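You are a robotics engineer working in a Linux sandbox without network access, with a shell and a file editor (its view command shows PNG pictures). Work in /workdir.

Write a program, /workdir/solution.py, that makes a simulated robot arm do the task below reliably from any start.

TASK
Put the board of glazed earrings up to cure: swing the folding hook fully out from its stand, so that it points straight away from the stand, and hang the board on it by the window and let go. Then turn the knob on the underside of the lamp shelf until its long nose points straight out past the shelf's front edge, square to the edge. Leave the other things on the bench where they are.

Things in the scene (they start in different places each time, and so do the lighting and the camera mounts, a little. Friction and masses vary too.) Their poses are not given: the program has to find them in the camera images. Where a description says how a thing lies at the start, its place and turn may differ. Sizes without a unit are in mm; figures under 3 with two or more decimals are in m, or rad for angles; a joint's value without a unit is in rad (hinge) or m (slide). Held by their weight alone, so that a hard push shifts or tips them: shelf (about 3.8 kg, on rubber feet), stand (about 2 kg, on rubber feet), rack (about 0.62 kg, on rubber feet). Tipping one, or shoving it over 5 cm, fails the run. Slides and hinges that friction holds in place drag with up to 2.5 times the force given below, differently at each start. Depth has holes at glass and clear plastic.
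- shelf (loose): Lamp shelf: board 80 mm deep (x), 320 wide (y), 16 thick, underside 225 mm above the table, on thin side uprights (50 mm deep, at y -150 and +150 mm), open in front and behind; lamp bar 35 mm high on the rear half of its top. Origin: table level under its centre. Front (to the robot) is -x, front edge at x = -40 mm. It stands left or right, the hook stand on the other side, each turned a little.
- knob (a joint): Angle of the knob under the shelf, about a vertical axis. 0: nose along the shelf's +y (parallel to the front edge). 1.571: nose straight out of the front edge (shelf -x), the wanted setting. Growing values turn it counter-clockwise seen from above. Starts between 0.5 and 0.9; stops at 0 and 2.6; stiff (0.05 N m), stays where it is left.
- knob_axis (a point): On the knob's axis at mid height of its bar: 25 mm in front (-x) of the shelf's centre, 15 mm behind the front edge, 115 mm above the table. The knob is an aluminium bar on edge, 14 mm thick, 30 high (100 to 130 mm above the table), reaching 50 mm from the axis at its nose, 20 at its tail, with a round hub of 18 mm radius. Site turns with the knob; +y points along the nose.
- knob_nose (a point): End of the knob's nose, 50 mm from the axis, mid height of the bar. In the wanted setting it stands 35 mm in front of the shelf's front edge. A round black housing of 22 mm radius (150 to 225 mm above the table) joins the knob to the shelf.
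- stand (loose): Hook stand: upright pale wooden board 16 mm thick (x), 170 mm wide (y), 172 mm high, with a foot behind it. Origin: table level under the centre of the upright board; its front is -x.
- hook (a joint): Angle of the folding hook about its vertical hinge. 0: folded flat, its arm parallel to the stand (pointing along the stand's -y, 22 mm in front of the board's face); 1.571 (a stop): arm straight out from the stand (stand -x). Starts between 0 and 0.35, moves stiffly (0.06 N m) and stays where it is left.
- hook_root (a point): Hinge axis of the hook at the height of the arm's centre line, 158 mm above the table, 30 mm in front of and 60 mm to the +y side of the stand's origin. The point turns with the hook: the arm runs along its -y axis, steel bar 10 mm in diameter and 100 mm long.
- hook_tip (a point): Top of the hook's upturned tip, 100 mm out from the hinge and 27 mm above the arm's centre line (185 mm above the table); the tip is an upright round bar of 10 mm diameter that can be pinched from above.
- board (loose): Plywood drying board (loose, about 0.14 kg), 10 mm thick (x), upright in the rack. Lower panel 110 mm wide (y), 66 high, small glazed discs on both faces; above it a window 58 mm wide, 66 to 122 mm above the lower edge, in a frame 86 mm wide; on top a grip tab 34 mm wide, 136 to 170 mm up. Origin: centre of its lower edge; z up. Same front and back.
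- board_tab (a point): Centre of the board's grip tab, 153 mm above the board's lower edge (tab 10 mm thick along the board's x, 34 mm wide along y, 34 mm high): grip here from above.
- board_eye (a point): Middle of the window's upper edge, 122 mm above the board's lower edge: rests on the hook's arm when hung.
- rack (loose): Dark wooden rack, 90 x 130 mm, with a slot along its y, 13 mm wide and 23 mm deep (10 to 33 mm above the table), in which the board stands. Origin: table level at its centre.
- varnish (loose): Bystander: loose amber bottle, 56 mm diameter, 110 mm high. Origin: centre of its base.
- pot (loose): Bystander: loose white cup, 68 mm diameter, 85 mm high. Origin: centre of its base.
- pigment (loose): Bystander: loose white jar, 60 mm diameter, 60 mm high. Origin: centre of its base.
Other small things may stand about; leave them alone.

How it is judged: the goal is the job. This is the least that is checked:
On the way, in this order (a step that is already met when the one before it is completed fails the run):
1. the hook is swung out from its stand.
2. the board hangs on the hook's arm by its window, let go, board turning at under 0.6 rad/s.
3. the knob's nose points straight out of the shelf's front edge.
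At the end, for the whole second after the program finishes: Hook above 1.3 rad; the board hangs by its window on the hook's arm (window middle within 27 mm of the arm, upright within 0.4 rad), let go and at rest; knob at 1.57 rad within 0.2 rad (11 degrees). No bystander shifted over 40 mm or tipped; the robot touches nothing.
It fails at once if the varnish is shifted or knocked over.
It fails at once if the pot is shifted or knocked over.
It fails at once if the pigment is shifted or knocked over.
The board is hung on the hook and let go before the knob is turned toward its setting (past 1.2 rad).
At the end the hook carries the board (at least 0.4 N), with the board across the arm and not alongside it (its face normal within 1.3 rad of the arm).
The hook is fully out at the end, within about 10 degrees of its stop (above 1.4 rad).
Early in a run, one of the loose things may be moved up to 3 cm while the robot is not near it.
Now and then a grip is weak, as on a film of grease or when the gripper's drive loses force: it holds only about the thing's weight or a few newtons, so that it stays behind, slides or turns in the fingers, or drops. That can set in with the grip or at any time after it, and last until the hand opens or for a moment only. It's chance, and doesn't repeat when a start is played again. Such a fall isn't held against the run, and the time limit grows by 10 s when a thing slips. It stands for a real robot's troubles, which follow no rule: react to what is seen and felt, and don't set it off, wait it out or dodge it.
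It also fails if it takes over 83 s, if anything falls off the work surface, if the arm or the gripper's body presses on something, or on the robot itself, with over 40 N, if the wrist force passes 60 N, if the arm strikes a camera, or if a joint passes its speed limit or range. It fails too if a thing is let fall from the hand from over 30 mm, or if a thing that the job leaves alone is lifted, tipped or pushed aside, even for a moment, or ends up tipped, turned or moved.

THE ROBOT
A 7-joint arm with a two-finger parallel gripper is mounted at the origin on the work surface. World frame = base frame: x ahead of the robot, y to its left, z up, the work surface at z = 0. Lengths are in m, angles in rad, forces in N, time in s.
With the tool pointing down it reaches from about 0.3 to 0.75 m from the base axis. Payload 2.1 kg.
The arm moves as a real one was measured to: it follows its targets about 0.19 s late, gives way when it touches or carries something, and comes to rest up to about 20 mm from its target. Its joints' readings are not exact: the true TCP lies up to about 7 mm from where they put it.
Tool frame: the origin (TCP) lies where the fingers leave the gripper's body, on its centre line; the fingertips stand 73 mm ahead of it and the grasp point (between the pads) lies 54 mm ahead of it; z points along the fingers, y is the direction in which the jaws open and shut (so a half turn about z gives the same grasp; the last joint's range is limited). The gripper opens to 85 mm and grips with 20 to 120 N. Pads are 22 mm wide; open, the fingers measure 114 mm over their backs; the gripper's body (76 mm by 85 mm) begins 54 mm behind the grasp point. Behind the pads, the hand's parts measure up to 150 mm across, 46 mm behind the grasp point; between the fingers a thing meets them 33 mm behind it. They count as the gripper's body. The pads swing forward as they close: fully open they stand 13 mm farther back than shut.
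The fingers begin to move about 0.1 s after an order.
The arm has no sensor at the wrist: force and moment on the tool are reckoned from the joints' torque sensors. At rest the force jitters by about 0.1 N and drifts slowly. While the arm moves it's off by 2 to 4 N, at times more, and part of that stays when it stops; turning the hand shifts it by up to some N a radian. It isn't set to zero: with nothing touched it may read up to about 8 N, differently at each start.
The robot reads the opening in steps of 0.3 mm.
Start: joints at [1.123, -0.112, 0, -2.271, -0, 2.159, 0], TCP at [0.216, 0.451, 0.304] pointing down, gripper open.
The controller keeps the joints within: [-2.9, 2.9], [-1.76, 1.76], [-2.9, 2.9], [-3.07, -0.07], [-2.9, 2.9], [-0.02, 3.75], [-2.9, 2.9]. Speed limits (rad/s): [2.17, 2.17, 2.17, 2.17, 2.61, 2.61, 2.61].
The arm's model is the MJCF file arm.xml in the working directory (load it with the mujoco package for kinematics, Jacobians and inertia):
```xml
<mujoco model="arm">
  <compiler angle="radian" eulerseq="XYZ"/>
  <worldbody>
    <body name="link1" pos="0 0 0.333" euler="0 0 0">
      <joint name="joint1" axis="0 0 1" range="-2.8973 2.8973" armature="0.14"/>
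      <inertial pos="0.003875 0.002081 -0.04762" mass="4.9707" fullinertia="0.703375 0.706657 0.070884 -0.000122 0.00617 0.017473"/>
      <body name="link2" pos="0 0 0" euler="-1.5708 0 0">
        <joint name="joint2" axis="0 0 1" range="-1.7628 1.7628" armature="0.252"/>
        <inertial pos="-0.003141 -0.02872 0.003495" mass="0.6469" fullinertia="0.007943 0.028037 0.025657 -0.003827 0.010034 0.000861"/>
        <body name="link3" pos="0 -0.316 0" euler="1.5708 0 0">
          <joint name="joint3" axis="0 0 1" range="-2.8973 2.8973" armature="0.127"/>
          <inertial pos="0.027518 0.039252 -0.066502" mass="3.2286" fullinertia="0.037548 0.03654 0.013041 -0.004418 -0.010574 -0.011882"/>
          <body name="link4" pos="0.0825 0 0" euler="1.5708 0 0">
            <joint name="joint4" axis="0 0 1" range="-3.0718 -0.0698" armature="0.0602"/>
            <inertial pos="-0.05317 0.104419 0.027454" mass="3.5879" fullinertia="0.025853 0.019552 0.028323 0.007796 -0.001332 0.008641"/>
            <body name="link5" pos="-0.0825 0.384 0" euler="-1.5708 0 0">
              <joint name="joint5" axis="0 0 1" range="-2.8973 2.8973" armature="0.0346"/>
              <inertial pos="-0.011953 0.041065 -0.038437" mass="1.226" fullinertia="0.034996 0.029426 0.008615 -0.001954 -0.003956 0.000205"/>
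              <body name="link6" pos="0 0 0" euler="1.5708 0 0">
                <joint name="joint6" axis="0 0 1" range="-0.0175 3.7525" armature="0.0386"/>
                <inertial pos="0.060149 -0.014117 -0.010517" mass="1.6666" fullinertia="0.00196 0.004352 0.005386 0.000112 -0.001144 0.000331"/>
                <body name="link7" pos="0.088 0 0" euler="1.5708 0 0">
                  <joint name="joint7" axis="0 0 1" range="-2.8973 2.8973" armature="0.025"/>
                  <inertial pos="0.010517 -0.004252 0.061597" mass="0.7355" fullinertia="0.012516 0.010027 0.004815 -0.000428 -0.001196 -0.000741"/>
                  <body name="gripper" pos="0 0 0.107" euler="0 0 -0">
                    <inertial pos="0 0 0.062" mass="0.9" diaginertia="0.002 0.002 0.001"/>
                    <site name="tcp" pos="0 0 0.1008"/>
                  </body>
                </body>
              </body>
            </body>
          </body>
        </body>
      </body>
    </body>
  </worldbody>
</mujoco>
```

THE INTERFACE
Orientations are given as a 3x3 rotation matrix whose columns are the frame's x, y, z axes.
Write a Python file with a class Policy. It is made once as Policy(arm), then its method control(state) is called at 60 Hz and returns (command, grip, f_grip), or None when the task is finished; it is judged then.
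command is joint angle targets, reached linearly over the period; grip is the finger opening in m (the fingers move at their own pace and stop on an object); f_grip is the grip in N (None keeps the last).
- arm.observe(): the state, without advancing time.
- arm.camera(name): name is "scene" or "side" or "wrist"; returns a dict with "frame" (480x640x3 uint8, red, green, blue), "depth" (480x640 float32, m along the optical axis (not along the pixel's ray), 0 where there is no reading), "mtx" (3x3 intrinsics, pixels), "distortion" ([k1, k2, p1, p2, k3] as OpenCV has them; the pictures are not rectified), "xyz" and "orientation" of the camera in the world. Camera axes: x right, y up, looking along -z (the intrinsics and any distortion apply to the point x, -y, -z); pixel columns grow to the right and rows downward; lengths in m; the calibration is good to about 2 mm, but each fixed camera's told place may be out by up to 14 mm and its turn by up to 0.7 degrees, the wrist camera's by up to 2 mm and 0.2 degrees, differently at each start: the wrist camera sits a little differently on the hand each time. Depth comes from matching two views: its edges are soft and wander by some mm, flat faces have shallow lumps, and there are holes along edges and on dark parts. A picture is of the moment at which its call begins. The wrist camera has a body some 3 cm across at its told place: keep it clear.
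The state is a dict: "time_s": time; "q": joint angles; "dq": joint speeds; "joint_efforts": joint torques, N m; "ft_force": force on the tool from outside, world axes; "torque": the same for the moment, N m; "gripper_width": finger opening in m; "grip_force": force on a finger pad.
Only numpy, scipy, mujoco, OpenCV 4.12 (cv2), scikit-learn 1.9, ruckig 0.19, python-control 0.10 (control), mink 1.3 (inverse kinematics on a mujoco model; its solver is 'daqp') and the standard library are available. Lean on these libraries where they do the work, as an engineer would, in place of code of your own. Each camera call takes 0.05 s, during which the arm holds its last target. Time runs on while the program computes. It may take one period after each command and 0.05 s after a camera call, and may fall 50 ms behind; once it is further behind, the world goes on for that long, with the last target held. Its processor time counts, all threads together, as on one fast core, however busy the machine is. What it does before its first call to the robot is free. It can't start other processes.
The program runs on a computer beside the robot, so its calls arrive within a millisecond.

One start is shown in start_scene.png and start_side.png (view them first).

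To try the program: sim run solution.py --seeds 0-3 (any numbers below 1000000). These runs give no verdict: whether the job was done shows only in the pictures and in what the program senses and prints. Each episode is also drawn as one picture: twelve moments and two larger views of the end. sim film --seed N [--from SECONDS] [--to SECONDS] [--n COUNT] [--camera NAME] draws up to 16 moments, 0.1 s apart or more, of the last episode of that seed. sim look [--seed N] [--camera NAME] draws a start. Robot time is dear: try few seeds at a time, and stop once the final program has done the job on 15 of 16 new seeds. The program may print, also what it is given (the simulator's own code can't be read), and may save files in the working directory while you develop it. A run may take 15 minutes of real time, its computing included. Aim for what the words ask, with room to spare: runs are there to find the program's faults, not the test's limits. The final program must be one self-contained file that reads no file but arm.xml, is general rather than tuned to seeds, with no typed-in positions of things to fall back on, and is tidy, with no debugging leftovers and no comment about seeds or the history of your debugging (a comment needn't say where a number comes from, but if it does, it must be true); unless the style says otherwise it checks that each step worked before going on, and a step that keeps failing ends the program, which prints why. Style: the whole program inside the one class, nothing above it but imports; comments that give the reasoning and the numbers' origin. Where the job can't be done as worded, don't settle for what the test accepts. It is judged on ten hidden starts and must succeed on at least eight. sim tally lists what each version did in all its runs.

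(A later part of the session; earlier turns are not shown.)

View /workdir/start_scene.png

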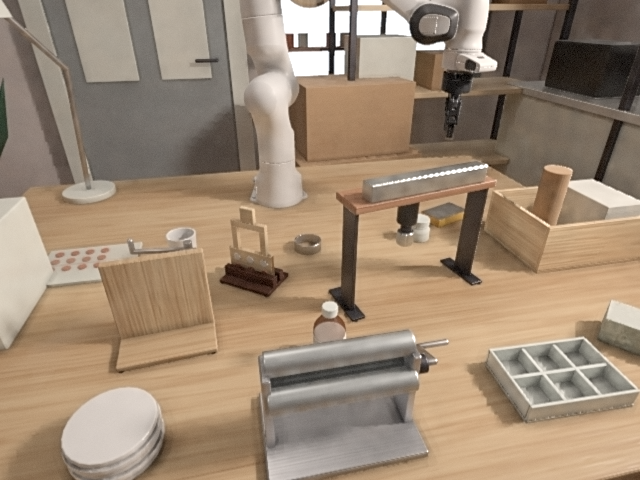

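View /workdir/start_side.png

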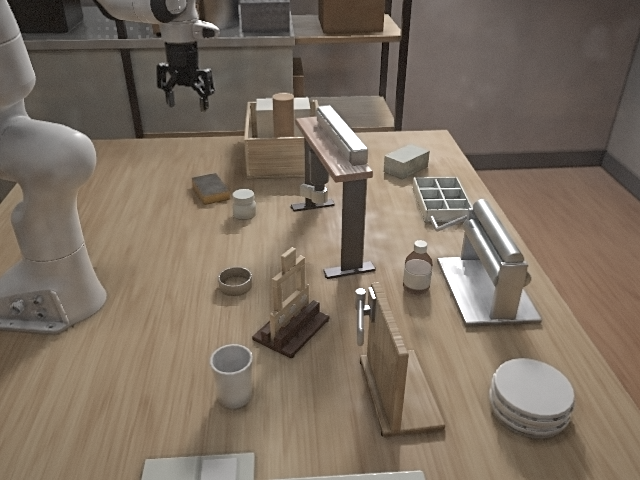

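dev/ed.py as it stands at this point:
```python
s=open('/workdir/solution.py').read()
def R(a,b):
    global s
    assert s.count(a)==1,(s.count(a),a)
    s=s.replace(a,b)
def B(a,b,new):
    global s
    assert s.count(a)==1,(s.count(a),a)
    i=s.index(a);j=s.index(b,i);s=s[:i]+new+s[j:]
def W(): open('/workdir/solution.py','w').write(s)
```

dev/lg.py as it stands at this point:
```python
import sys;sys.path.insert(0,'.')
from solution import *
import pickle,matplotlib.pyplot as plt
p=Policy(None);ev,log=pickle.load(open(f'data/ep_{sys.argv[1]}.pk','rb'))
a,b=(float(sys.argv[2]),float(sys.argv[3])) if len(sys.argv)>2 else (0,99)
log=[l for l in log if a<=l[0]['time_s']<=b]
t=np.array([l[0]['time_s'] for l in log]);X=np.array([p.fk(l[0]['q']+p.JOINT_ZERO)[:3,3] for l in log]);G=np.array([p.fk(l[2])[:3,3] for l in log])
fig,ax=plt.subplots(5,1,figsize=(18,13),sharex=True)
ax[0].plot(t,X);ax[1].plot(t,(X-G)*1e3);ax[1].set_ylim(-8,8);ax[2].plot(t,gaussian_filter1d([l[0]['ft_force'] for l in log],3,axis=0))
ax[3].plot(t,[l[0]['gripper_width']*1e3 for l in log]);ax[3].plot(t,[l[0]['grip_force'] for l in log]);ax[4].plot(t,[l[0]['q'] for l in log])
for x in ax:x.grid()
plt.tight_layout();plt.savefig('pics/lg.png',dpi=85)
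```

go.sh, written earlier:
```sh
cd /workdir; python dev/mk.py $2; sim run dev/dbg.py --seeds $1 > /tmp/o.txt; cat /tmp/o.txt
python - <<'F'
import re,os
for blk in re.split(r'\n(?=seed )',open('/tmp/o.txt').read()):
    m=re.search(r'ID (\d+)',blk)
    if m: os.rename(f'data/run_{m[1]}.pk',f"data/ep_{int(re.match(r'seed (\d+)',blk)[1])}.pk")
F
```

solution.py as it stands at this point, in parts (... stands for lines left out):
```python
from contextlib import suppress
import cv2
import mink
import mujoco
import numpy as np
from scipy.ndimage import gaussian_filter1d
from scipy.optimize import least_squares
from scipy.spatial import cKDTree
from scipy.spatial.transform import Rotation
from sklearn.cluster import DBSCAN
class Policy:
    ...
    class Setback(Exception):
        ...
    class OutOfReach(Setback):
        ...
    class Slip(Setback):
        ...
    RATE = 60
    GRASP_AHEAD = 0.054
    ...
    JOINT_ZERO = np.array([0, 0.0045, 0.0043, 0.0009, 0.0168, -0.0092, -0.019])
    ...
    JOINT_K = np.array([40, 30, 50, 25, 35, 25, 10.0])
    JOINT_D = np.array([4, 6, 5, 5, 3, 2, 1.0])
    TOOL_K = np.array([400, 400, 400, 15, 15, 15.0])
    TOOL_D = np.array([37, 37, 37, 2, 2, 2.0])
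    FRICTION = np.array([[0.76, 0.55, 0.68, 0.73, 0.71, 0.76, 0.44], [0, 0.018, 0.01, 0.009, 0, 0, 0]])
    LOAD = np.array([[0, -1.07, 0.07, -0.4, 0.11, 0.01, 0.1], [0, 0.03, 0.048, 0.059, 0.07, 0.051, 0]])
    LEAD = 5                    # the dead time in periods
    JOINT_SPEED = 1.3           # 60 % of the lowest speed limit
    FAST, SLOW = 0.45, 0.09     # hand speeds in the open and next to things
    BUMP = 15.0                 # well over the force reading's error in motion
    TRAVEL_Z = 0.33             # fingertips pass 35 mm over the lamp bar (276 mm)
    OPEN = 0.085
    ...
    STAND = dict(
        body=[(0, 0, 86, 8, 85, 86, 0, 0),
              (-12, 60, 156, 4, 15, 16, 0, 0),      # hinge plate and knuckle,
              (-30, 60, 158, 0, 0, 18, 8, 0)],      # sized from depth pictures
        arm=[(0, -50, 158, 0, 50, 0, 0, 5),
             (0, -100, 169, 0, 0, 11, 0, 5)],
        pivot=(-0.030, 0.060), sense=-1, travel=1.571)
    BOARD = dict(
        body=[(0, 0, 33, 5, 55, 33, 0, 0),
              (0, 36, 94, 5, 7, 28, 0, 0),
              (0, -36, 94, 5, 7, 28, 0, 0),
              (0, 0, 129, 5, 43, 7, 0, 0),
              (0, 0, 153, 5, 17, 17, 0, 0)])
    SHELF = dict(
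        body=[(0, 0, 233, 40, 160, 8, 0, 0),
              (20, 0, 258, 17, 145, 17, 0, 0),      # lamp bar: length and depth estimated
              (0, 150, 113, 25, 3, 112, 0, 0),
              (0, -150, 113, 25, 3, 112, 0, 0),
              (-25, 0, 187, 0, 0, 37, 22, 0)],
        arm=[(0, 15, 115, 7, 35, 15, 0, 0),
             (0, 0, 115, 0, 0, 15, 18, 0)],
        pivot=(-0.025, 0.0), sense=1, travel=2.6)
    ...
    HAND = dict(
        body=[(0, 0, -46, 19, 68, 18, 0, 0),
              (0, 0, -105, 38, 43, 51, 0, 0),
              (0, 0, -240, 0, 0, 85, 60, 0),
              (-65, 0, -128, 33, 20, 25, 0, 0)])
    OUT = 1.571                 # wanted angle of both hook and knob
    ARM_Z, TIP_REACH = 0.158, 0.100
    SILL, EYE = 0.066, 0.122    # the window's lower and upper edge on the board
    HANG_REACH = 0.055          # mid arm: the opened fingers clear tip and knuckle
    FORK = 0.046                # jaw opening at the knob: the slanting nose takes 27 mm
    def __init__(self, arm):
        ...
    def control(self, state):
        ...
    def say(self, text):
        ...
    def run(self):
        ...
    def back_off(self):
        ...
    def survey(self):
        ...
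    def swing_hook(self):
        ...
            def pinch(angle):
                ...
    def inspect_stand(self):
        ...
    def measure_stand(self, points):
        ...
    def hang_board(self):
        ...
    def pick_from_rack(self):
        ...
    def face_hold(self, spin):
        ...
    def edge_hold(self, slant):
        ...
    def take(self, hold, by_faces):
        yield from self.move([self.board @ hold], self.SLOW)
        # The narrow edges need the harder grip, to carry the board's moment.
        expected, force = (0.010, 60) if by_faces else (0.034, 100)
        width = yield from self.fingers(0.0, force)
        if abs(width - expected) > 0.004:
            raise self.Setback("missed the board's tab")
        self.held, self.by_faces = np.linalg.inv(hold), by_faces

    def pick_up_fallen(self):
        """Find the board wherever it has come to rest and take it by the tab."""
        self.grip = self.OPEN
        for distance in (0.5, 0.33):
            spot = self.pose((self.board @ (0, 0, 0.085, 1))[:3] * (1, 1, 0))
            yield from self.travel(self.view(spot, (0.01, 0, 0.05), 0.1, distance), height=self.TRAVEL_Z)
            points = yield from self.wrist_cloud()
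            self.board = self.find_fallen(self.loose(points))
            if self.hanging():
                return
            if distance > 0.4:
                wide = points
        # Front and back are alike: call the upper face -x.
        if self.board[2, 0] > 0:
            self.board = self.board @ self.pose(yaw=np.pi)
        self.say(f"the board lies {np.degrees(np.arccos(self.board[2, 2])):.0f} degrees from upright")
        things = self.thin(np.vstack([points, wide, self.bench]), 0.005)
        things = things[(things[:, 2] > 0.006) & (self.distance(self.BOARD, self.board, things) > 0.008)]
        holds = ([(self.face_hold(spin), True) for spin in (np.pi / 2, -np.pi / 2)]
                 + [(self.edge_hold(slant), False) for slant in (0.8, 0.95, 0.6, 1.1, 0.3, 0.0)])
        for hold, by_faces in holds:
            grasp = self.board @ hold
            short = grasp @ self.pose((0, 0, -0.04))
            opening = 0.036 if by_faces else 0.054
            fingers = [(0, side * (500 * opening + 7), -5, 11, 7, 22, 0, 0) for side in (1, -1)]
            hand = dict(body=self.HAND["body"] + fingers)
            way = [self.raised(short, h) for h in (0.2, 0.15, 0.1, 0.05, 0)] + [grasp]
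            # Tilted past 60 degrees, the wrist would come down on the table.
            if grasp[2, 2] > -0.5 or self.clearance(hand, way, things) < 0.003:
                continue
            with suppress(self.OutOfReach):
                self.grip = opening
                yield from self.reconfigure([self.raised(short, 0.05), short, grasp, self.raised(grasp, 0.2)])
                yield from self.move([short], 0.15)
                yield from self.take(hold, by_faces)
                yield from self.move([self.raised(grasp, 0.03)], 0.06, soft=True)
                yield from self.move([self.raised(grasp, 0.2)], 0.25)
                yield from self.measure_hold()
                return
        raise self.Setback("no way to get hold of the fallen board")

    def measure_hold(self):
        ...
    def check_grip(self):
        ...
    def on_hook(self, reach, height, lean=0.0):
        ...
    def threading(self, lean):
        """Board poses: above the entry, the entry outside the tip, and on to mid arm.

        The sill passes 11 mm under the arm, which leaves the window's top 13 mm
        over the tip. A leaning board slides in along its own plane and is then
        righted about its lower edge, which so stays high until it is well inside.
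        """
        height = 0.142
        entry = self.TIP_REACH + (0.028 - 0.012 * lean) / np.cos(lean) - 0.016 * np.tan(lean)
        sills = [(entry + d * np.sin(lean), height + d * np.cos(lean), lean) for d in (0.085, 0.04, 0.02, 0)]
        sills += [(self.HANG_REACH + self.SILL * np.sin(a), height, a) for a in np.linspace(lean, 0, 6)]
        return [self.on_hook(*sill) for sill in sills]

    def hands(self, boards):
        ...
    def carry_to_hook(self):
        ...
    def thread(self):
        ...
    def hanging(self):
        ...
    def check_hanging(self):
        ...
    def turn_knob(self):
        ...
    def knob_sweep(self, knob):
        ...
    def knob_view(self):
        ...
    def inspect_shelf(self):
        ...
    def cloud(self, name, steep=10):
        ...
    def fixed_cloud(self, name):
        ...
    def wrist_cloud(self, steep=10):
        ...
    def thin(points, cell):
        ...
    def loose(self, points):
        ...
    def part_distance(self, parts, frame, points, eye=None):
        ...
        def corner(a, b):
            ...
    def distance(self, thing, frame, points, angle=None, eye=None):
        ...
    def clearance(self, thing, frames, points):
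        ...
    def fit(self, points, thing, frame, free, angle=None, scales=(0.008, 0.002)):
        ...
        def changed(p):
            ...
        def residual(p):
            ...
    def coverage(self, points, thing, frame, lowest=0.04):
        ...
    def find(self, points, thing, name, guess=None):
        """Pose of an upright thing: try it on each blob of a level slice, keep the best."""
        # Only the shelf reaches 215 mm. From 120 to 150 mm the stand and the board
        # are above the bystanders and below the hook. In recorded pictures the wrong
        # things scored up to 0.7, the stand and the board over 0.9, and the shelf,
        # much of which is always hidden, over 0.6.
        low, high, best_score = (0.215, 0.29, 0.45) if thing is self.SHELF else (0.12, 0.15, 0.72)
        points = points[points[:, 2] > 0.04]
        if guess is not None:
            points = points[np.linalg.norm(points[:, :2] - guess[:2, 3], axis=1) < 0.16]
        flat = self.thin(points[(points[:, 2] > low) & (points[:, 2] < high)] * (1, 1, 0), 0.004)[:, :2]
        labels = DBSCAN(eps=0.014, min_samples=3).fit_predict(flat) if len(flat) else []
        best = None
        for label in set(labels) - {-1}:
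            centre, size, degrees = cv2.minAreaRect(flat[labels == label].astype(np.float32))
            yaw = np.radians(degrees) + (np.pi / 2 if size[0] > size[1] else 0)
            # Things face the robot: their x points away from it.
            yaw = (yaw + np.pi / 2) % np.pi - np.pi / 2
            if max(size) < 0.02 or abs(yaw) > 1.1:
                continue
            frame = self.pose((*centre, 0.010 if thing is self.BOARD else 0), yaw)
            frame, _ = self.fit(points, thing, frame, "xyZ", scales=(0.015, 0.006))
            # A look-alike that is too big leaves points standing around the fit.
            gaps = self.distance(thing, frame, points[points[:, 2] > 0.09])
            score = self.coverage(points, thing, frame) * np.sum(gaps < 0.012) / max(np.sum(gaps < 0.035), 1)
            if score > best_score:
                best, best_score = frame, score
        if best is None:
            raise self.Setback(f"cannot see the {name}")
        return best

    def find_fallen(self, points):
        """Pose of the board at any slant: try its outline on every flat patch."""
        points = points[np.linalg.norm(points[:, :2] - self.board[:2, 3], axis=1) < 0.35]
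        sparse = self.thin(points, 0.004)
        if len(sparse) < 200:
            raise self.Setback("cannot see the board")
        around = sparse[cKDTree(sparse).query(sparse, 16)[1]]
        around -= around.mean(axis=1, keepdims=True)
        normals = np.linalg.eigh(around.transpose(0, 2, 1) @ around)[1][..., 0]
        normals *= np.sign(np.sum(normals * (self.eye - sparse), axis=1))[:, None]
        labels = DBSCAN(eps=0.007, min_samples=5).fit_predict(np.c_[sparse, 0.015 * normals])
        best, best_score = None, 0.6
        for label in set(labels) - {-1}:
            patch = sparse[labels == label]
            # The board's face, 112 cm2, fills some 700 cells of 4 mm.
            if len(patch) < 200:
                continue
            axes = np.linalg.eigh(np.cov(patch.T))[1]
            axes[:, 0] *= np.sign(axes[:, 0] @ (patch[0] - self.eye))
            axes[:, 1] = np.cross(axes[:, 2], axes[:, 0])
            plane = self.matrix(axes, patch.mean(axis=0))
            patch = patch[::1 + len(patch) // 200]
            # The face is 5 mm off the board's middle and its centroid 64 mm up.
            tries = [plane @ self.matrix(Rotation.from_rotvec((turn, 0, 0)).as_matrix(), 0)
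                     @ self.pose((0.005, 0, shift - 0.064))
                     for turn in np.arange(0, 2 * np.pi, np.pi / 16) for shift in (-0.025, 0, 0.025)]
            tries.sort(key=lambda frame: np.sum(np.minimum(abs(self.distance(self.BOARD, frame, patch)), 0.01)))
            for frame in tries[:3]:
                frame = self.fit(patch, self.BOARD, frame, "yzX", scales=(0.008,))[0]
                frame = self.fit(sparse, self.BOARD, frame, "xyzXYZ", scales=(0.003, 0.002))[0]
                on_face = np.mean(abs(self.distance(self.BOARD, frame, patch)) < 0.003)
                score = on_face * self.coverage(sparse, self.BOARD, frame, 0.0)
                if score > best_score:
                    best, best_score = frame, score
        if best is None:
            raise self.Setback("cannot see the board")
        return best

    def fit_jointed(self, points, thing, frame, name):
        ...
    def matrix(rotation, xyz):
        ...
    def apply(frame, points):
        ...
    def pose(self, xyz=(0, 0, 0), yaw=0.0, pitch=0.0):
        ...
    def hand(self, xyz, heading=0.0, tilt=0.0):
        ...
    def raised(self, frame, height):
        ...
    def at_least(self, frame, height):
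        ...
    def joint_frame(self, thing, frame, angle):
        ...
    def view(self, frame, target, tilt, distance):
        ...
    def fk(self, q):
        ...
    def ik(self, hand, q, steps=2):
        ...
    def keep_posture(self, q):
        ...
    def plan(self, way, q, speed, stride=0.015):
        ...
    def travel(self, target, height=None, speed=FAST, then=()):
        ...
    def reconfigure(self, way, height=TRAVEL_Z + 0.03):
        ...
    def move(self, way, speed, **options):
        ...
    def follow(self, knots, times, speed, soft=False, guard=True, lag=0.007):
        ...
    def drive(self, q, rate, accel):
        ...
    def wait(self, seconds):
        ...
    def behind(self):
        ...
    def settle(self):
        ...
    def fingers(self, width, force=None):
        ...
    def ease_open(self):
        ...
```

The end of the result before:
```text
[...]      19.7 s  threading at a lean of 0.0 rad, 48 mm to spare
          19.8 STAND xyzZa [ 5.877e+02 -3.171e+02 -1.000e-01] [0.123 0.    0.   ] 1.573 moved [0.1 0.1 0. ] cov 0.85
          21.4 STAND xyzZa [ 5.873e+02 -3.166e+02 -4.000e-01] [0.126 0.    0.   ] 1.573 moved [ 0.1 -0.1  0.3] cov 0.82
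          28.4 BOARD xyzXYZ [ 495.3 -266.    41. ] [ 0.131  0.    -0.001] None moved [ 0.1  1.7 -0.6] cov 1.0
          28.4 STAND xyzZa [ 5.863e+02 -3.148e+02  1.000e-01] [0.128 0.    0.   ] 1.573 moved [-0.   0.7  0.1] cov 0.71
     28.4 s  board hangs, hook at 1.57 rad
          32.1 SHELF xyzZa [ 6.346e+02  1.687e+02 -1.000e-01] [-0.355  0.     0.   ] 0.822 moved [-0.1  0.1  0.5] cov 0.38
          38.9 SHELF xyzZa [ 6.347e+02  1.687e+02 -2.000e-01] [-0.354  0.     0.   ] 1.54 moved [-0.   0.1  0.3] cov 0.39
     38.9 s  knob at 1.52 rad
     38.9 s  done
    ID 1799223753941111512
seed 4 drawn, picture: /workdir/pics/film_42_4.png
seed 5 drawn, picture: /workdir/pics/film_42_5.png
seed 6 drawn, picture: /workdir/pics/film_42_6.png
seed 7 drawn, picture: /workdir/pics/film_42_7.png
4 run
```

```bash
cd /workdir; cat > dev/e5.py <<'E'
from ed import *
R('''        self.fallen = True
        rough = self.find(points, self.BOARD, "board", self.board)
        self.fallen = False
''','''        try:
            rough = self.find(points, self.BOARD, "board", self.board)
        except self.Setback:
            self.fallen = True
            raise
''')
R('''        sweep = []
        for angle, heading in np.linspace(first, (self.OUT, self.OUT), 16):''','''        # Pushed just to the setting, the knob was measured to stop about 0.04 rad short.
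        last = (self.OUT + 0.04 * way, self.OUT)
        sweep = []
        for angle, heading in np.linspace(first, last, 16):''')
W()
E
python dev/e5.py; cat > dev/drop.txt <<'E'

_P=Policy
class Policy(_P):
    t0=None
    def carry_to_hook(s):
        if s.t0 is None:
            s.t0=s.state['time_s']+np.random.default_rng(int(abs(s.shelf[0,3])*1e3)).uniform(.5,4.2)
        return (yield from super().carry_to_hook())
    def control(s,st):
        r=super().control(st)
        if r is not None and s.t0 and s.t0<st['time_s']<s.t0+.3:
            if not hasattr(s,'said'): s.said=print('   DROP at',st['time_s'],s.fk(s.q)[:3,3].round(3))
            return r[0],st['gripper_width']*0+.014,20
        return r
E
bash dev/go.sh 8-11 dev/drop.txt | grep -v "^ID\|STAND"
```

```text
seed 8: ran (53.33 s, 1.83 s of it while the program computed)
  peaks (forces smoothed over 0.04 s; joint_speed as a share of its limit): {'wrist_N': 6.83, 'joint_speed': 0.6}
  printed:
     10.6 s  hook out at 1.56 rad
          12.4 BOARD xyzYZ [468.8 -70.   10.3] [-0.344  0.002 -0.   ] None moved [-0.2  0.8  0.3] cov 1.0
       DROP at 18.2583 [0.485 0.064 0.364]
     18.7 s  hang the board: the board slipped out
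     23.0 s  the board lies 2 degrees from upright
     32.3 s  threading at a lean of 0.0 rad, 46 mm to spare
          41.1 BOARD xyzXYZ [584.9 324.8  41.2] [-0.042  0.003  0.011] None moved [-0.4  1.9  0.3] cov 1.0
     41.1 s  board hangs, hook at 1.57 rad
          44.6 SHELF xyzZa [ 654.9 -228.5    2.7] [-0.177  0.     0.   ] 0.742 moved [ 0.1 -0.1  0.5] cov 0.38
          51.8 SHELF xyzZa [ 654.7 -228.3    2.7] [-0.173  0.     0.   ] 1.502 moved [-0.  -0.   0.5] cov 0.34
     51.8 s  knob at 1.57 rad
     51.8 s  done
    ID 1799223847014349951
seed 9: ran (57.28 s, 2.31 s of it while the program computed)
  peaks (forces smoothed over 0.04 s; joint_speed as a share of its limit): {'wrist_N': 4.28, 'joint_speed': 0.6}
  printed:
     11.7 s  hook out at 1.56 rad
          13.7 BOARD xyzYZ [542.9 -36.1  10.4] [-0.611  0.006  0.   ] None moved [-0.6  0.7  0.4] cov 1.0
     20.1 s  threading at a lean of 0.0 rad, 48 mm to spare
       DROP at 21.8833 [ 0.471 -0.18   0.23 ]
     22.3 s  hang the board: the board slipped out
     27.6 s  the board lies 0 degrees from upright
     36.6 s  threading at a lean of 0.0 rad, 23 mm to spare
          44.9 BOARD xyzXYZ [ 536.7 -171.8   41.2] [ 0.163  0.005 -0.002] None moved [-1.4  2.3 -0.5] cov 1.0
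     44.9 s  board hangs, hook at 1.57 rad
          48.7 SHELF xyzZa [641.3 292.3   2. ] [0.187 0.    0.   ] 0.79 moved [-0.   0.   1.1] cov 0.31
          55.7 SHELF xyzZa [641.4 292.    2.4] [0.187 0.    0.   ] 1.616 moved [ 0.  -0.   0.5] cov 0.34
     55.7 s  knob at 1.54 rad
     55.7 s  done
    ID 1799223846950479346
seed 10: ran (59.28 s, 2.92 s of it while the program computed)
  peaks (forces smoothed over 0.04 s; joint_speed as a share of its limit): {'wrist_N': 12.57, 'joint_speed': 0.5}
  printed:
      3.8 s  swing the hook out: the hand ran into something
     15.5 s  hook out at 1.55 rad
          17.1 BOARD xyzYZ [499.2  14.5   7.7] [ 0.085  0.001 -0.   ] None moved [-0.2  0.9 -2.3] cov 1.0
     23.8 s  threading at a lean of 0.0 rad, 28 mm to spare
       DROP at 24.3167 [0.405 0.301 0.357]
     24.8 s  hang the board: the board slipped out
     29.8 s  the board lies 1 degrees from upright
     38.6 s  threading at a lean of 0.0 rad, 26 mm to spare
          47.5 BOARD xyzXYZ [476.4 312.2  40.7] [ 0.142 -0.    -0.045] None moved [ 0.2 -4.1  1.6] cov 1.0
     47.5 s  board hangs, hook at 1.56 rad
          50.7 SHELF xyzZa [ 631.1 -242.8    1.2] [-0.417  0.     0.   ] 0.797 moved [0.1 0.  0.3] cov 0.35
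          57.7 SHELF xyzZa [ 631.  -243.     1.4] [-0.419  0.     0.   ] 1.511 moved [0.  0.1 0.1] cov 0.34
     57.7 s  knob at 1.57 rad
     57.7 s  done
    ID 1799223846802633556
seed 11: ran (78.65 s, 7.33 s of it while the program computed)
  peaks (forces smoothed over 0.04 s; joint_speed as a share of its limit): {'wrist_N': 6.97, 'joint_speed': 0.54}
  printed:
     10.4 s  hook out at 1.55 rad
          12.3 BOARD xyzYZ [587.6  39.1   8.1] [ 0.064  0.003 -0.   ] None moved [-0.4  0.  -1.9] cov 1.0
     19.2 s  threading at a lean of 0.0 rad, 45 mm to spare
       DROP at 20.8 [0.433 0.437 0.227]
     21.3 s  hang the board: the board slipped out
     26.9 s  the board lies 1 degrees from upright
     31.9 s  hang the board: missed the board's tab
     37.5 s  the board lies 0 degrees from upright
     42.5 s  hang the board: missed the board's tab
     48.0 s  the board lies 1 degrees from upright
     57.1 s  threading at a lean of 0.0 rad, 44 mm to spare
          65.8 BOARD xyzXYZ [506.7 425.9  39.3] [-0.145  0.005  0.004] None moved [ 1.9  1.1 -0.3] cov 1.0
     65.8 s  board hangs, hook at 1.56 rad
          69.9 SHELF xyzZa [ 5.046e+02 -3.330e+02  3.000e-01] [0.012 0.    0.   ] 0.694 moved [0.1 0.1 0.3] cov 0.36
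          77.0 SHELF xyzZa [ 5.046e+02 -3.331e+02  3.000e-01] [0.014 0.    0.   ] 1.485 moved [ 0.  -0.   0.1] cov 0.35
     77.0 s  knob at 1.55 rad
     77.0 s  done
    ID 1799223846926877511
seed 8 drawn, picture: /workdir/pics/film_46_8.png
seed 9 drawn, picture: /workdir/pics/film_46_9.png
seed 10 drawn, picture: /workdir/pics/film_46_10.png
seed 11 drawn, picture: /workdir/pics/film_46_11.png
4 run
```

```bash
cd /workdir; python dev/lg.py 11 20 58; python dev/ov.py 11 8,9,10,11,12,13
```

View /workdir/pics/ov.png

View /workdir/pics/lg.png

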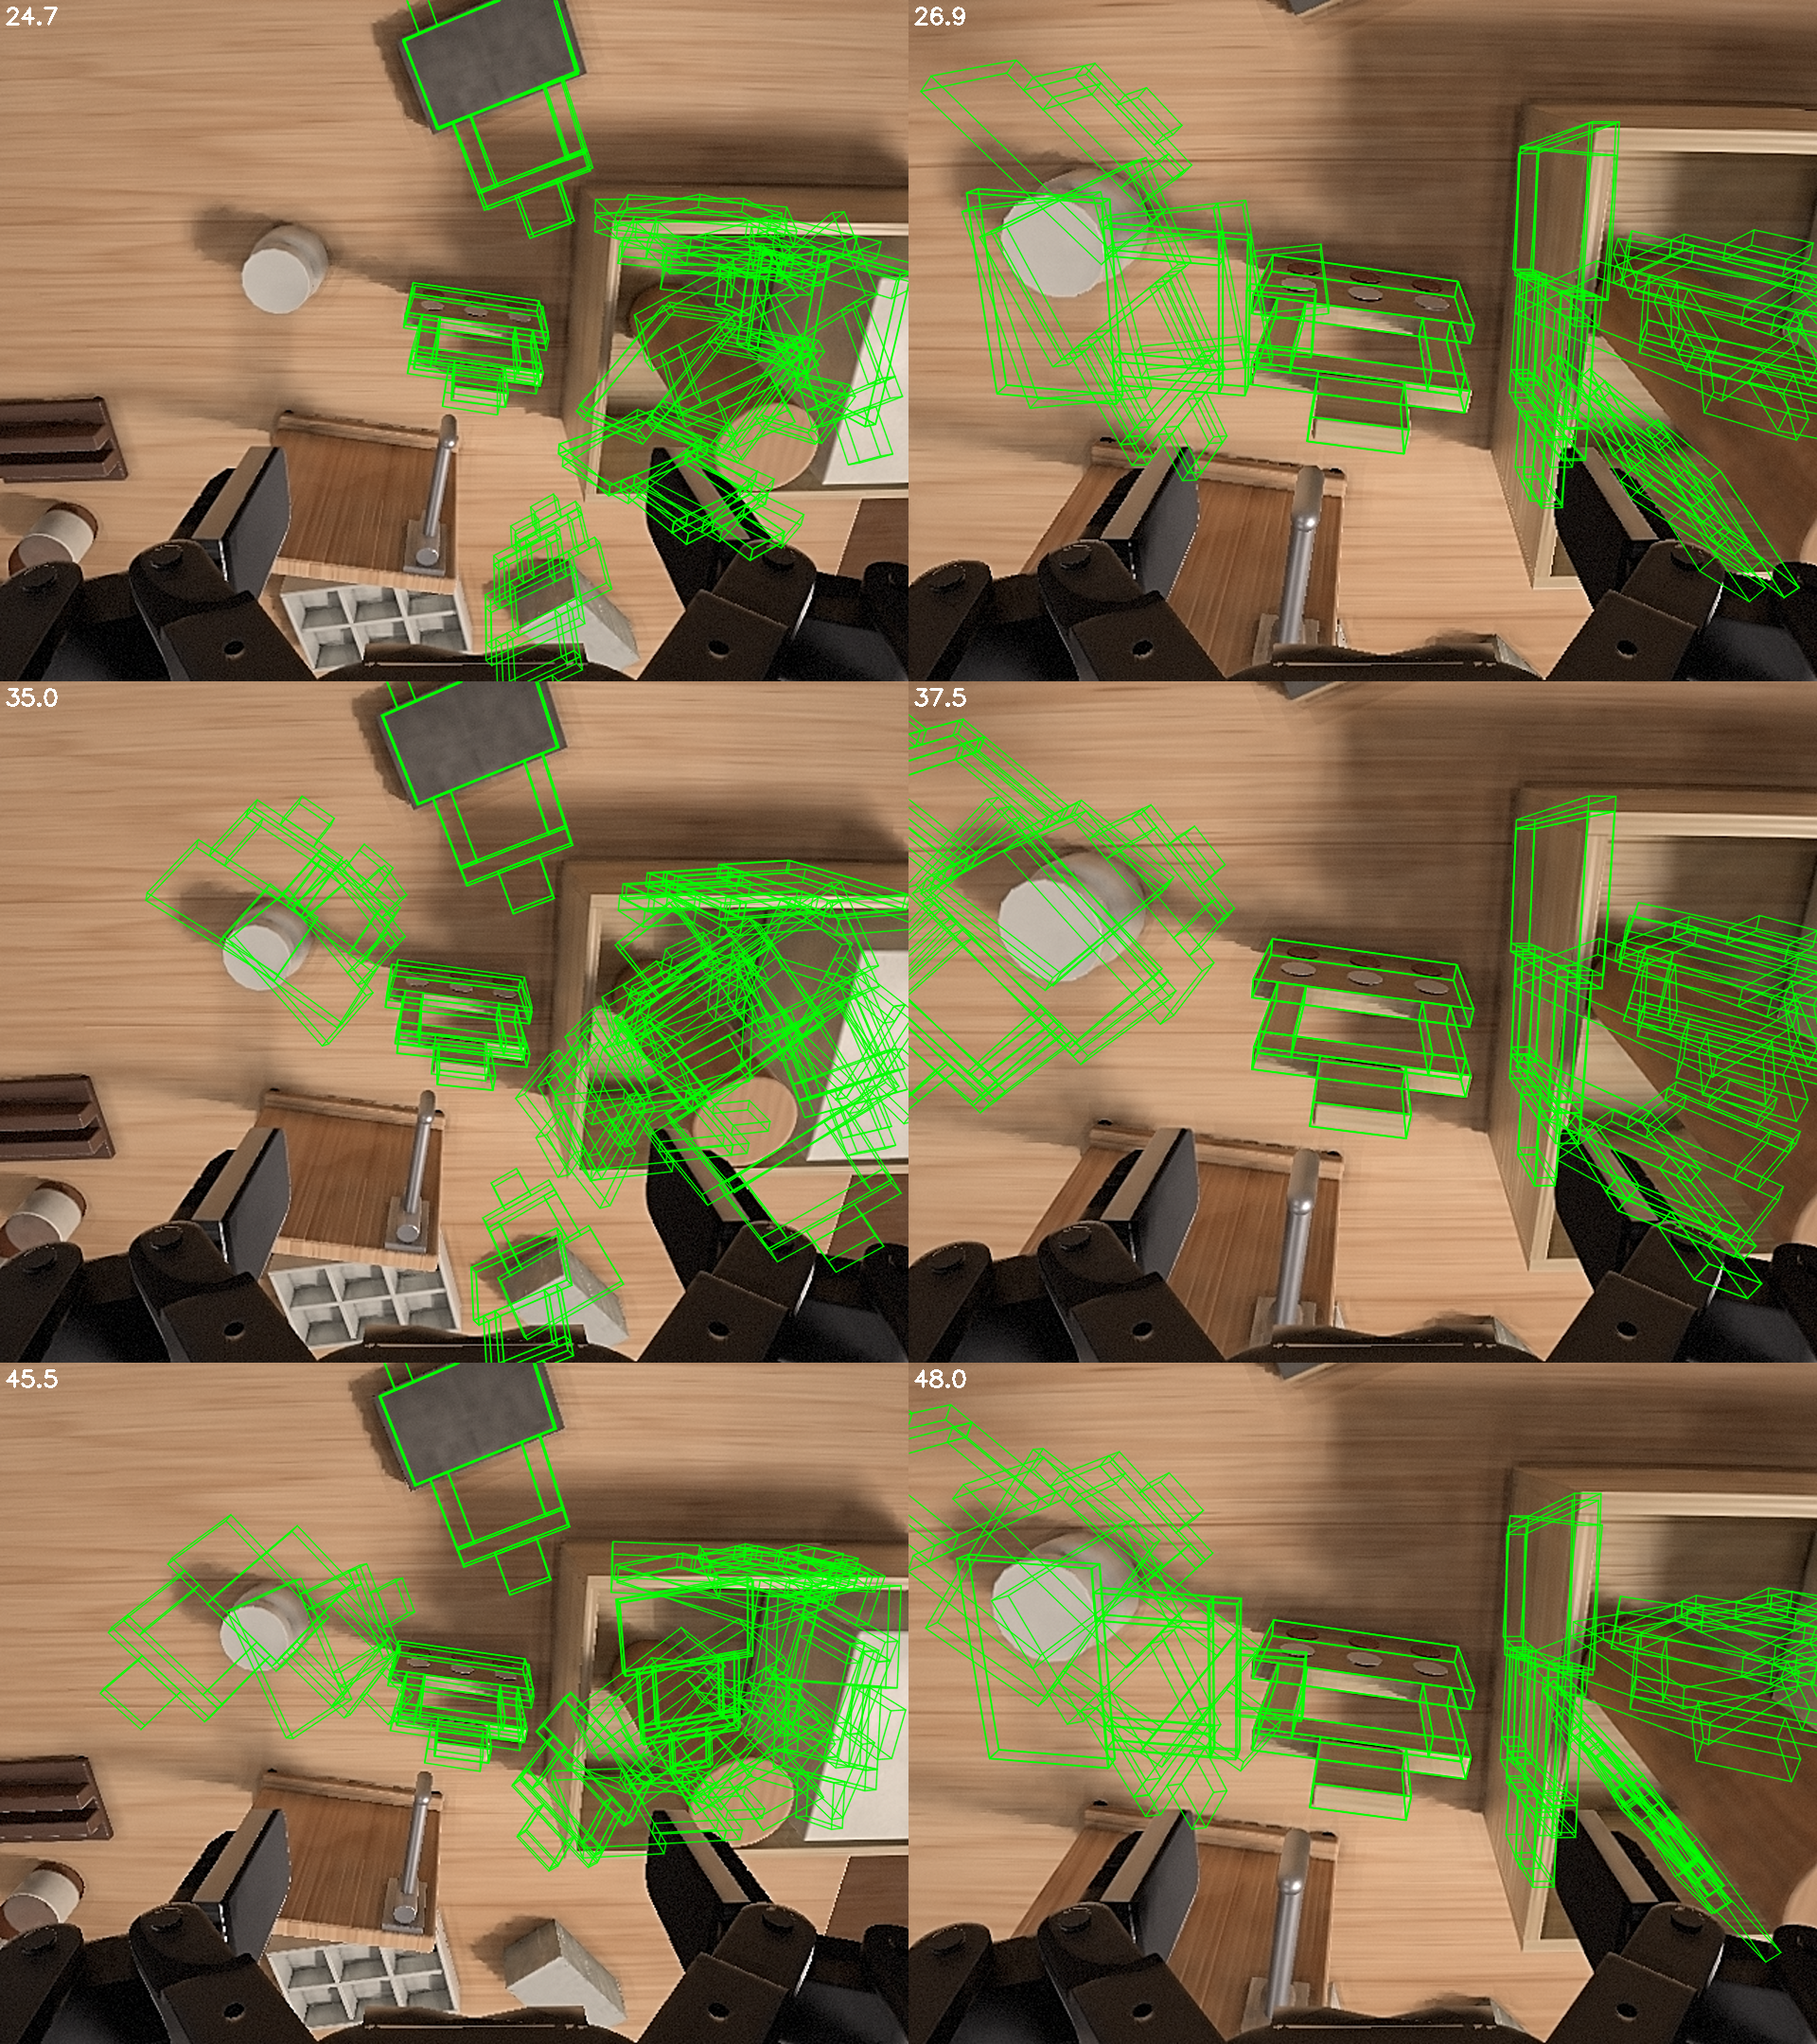

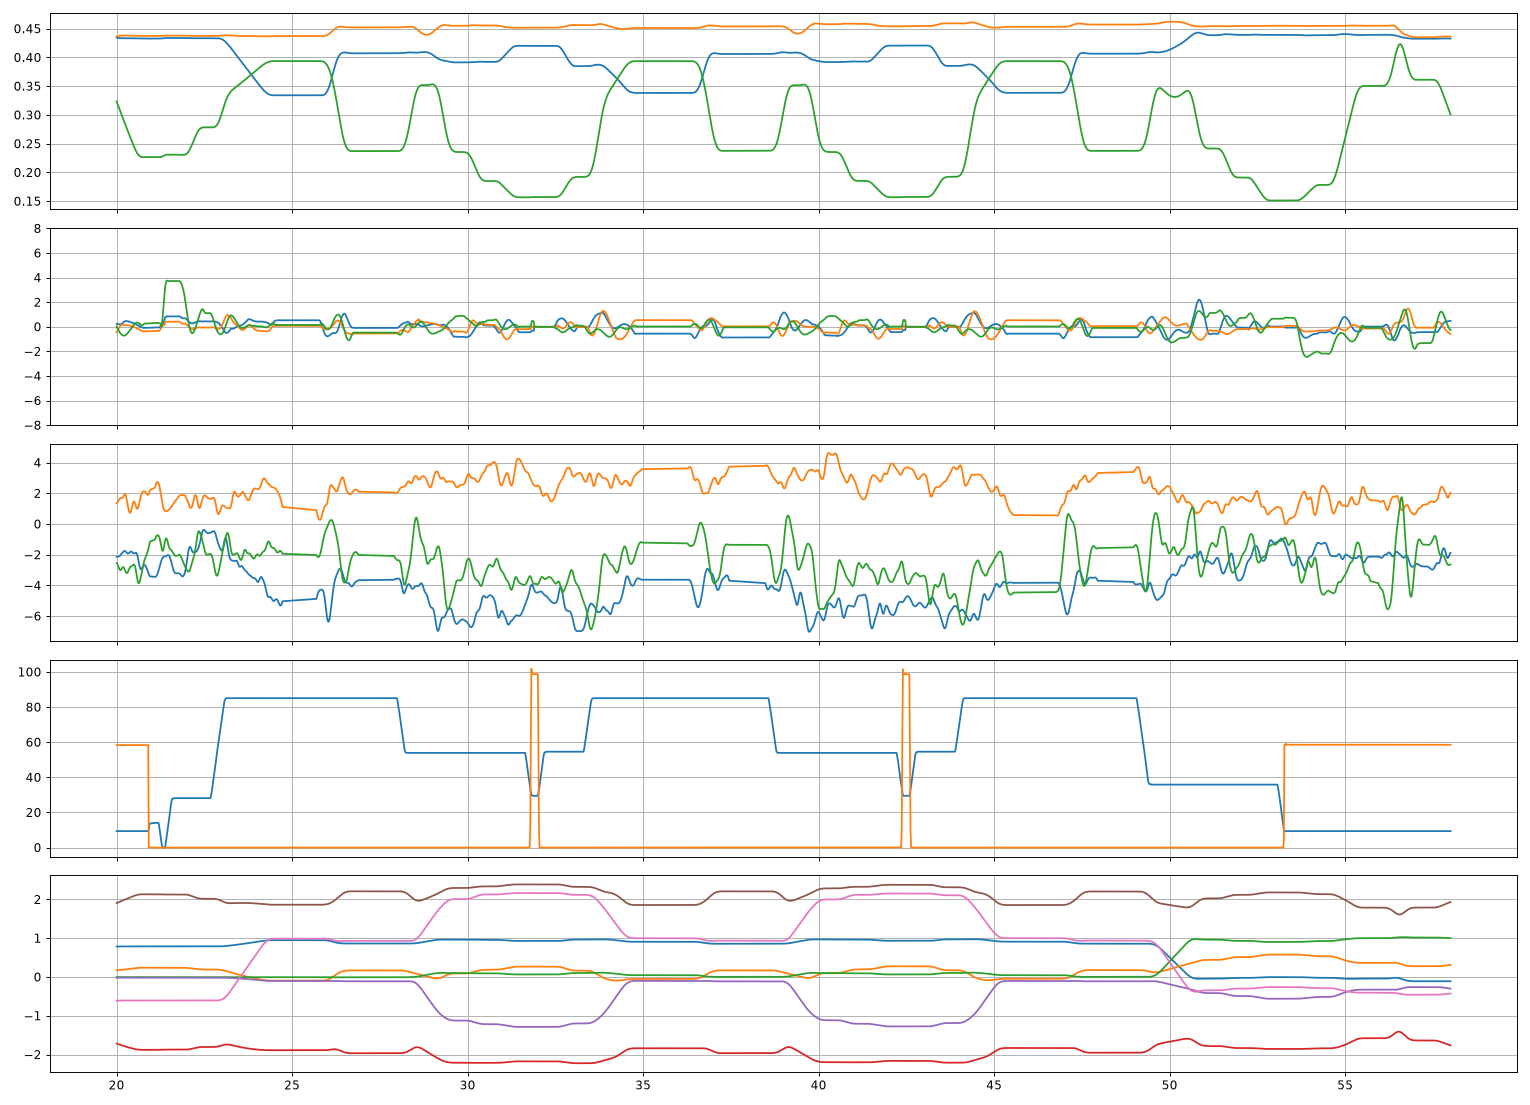

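```bash
cd /workdir; cat > dev/e6.py <<'E'
from ed import *
R('''        # The narrow edges need the harder grip, to carry the board's moment.
        expected, force = (0.010, 60) if by_faces else (0.034, 100)
        width = yield from self.fingers(0.0, force)
        if abs(width - expected) > 0.004:
''','''        # The narrow edges need the harder grip, to carry the board's moment, and
        # they sink some mm into the pads.
        least, most, force = (0.006, 0.014, 60) if by_faces else (0.024, 0.038, 80)
        width = yield from self.fingers(0.0, force)
        if not least < width < most:
''')
B('''        for distance in (0.5, 0.33):''','''            grasp = self.board @ hold
            short''','''        things = []
        for distance in (0.52, 0.41):
            spot = self.pose((self.board @ (0, 0, 0.085, 1))[:3] * (1, 1, 0))
            yield from self.travel(self.view(spot, (0.01, 0, 0.05), 0.1, distance))
            things.append((yield from self.wrist_cloud()))
            self.board = self.find_fallen(self.loose(things[-1]), 0.13 if things[1:] else 0.35)
            if self.hanging():
                return
        self.say(f"the board is {np.degrees(np.arccos(self.board[2, 2])):.0f} degrees from upright")
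        # The fixed cameras' rougher points only fill in beyond what was just seen.
        things.append(self.bench[np.linalg.norm(self.bench[:, :2] - spot[:2, 3], axis=1) > 0.17])
        things = self.thin(np.vstack(things), 0.005)
        things = things[(things[:, 2] > 0.006) & (self.distance(self.BOARD, self.board, things) > 0.008)]
        holds = [(self.face_hold(np.pi / 2), True)] + [(self.edge_hold(s), False) for s in np.arange(0, 1.2, 0.16)]
        holds += [(self.pose(yaw=np.pi) @ hold, by_faces) for hold, by_faces in holds]
        # Best is the hold that keeps the hand nearest upright, both here and at the hook.
        holds.sort(key=lambda h: round(max((self.board @ h[0])[2, 2], h[0][2, 2]), 2))
        for hold, by_faces in holds:
''')
R("def find_fallen(self, points):","def find_fallen(self, points, radius):")
R('''        points = points[np.linalg.norm(points[:, :2] - self.board[:2, 3], axis=1) < 0.35]
        sparse = self.thin(points, 0.004)
''','''        middle = self.board @ (0, 0, 0.085, 1)
        sparse = self.thin(points[np.linalg.norm(points[:, :2] - middle[:2], axis=1) < radius], 0.004)
''')
R('''            for frame in tries[:3]:
                frame = self.fit(patch, self.BOARD, frame, "yzX", scales=(0.008,))[0]
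''','''            for frame in tries[:3]:
                frame = self.fit(patch, self.BOARD, frame, "yzX", scales=(0.008,))[0]
                if self.coverage(sparse, self.BOARD, frame, 0.0) < best_score:
                    continue
''')
R('''        if best is None:
            raise self.Setback("cannot see the board")
        return best
''','''        if best is None:
            raise self.Setback("cannot see the board")
        return self.fit(points, self.BOARD, best, "xyzXYZ", scales=(0.002,))[0]
''')
R("(0.028 - 0.012 * lean)","(0.034 - 0.022 * lean)")
W()
E
python dev/e6.py; cat > dev/flat.txt <<'E'

_P=Policy
class Policy(_P):
    did=False
    def carry_to_hook(s):
        if not s.did:
            s.did=True
            g=np.random.default_rng(int(abs(s.shelf[0,3])*1e4))
            a=s.on_hook(.13,.27);b=s.board;u=g.uniform(.3,.9)
            B=s.pose((b[0,3]*(1-u)+a[0,3]*u,b[1,3]*(1-u)+a[1,3]*u,.2),g.uniform(-.3,.3),g.choice([-.2,.2]))
            yield from s.travel(s.hands([B])[0],.36,.35)
            print('   DROP',B[:3,3].round(3),B[:3,2].round(2));s.grip=.03;yield from s.wait(.35);s.grip=0;yield from s.wait(.4);s.check_grip()
        return (yield from super().carry_to_hook())
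E
bash dev/go.sh 12-15 dev/flat.txt | grep -v "^ID\|STAND\|SHELF"
```

```text
seed 12: ran (33.74 s, 2.92 s of it while the program computed)
  peaks (forces smoothed over 0.04 s; joint_speed as a share of its limit): {'wrist_N': 3.72, 'joint_speed': 0.53}
  printed:
     11.5 s  hook out at 1.55 rad
          12.9 BOARD xyzYZ [556.8 -13.6   9.7] [-0.015  0.001 -0.   ] None moved [-0.1 -1.  -0.3] cov 1.0
       DROP [ 0.519 -0.057  0.2  ] [-0.2  -0.03  0.98]
     19.6 s  hang the board: the board slipped out
     23.4 s  the board is 90 degrees from upright
     23.4 s  hang the board: no way to get hold of the fallen board
     26.2 s  the board is 90 degrees from upright
     26.2 s  hang the board: no way to get hold of the fallen board
     29.1 s  the board is 90 degrees from upright
     29.1 s  hang the board: no way to get hold of the fallen board
     31.9 s  the board is 90 degrees from upright
     31.9 s  hang the board: no way to get hold of the fallen board
     31.9 s  giving up: could not hang the board
    ID 1799223991736563234
seed 13: ran (33.86 s, 3.16 s of it while the program computed)
  peaks (forces smoothed over 0.04 s; joint_speed as a share of its limit): {'wrist_N': 4.88, 'joint_speed': 0.54}
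  printed:
     11.3 s  hook out at 1.56 rad
          12.8 BOARD xyzYZ [566.5   2.   10.6] [ 0.125  0.006 -0.   ] None moved [-0.5 -0.4  0.6] cov 1.0
       DROP [ 0.487 -0.08   0.2  ] [ 0.2  -0.01  0.98]
     19.5 s  hang the board: the board slipped out
     23.5 s  the board is 103 degrees from upright
     23.5 s  hang the board: no way to get hold of the fallen board
     26.4 s  the board is 103 degrees from upright
     26.4 s  hang the board: no way to get hold of the fallen board
     29.3 s  the board is 103 degrees from upright
     29.3 s  hang the board: no way to get hold of the fallen board
     32.2 s  the board is 103 degrees from upright
     32.2 s  hang the board: no way to get hold of the fallen board
     32.2 s  giving up: could not hang the board
    ID 1799223991793757459
seed 14: ran (56.83 s, 2.29 s of it while the program computed)
  peaks (forces smoothed over 0.04 s; joint_speed as a share of its limit): {'wrist_N': 12.6, 'joint_speed': 0.6}
  printed:
     11.3 s  hook out at 1.56 rad
          12.8 BOARD xyzYZ [525.  -29.8   9.3] [ 0.113  0.004 -0.   ] None moved [-0.4  0.2 -0.7] cov 1.0
       DROP [ 0.513 -0.109  0.2  ] [0.2  0.01 0.98]
     19.6 s  hang the board: the board slipped out
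     23.6 s  the board is 9 degrees from upright
     32.4 s  threading at a lean of 0.0 rad, 44 mm to spare
          41.0 BOARD xyzXYZ [ 572.7 -201.5   42.1] [0.191 0.004 0.001] None moved [ 0.3  1.  -1.2] cov 1.0
     41.0 s  board hangs, hook at 1.45 rad
     44.5 s  hang the board: the stand has moved
     48.3 s  the board is 0 degrees from upright
     55.2 s  hang the board: no clear way onto the hook
     55.2 s  hang the board: no clear way onto the hook
     55.2 s  hang the board: no clear way onto the hook
     55.2 s  giving up: could not hang the board
    ID 1799223991775111871
seed 15: ran (39.71 s, 3.46 s of it while the program computed)
  peaks (forces smoothed over 0.04 s; joint_speed as a share of its limit): {'wrist_N': 4.34, 'joint_speed': 0.54}
  printed:
      4.2 s  swing the hook out: the stand has moved
     14.5 s  hook out at 1.56 rad
          17.4 BOARD xyzYZ [473.4 -94.2  10.1] [0.02 0.   0.  ] None moved [-0.   0.2  0.1] cov 1.0
       DROP [0.408 0.258 0.2  ] [-0.2  -0.    0.98]
     24.8 s  hang the board: the board slipped out
     29.1 s  the board is 90 degrees from upright
     29.1 s  hang the board: no way to get hold of the fallen board
     32.0 s  the board is 90 degrees from upright
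     32.0 s  hang the board: no way to get hold of the fallen board
     35.1 s  the board is 90 degrees from upright
     35.1 s  hang the board: no way to get hold of the fallen board
     38.0 s  the board is 90 degrees from upright
     38.0 s  hang the board: no way to get hold of the fallen board
     38.0 s  giving up: could not hang the board
    ID 1799223991789698523
seed 12 drawn, picture: /workdir/pics/film_50_12.png
seed 13 drawn, picture: /workdir/pics/film_50_13.png
seed 14 drawn, picture: /workdir/pics/film_50_14.png
seed 15 drawn, picture: /workdir/pics/film_50_15.png
4 run
```

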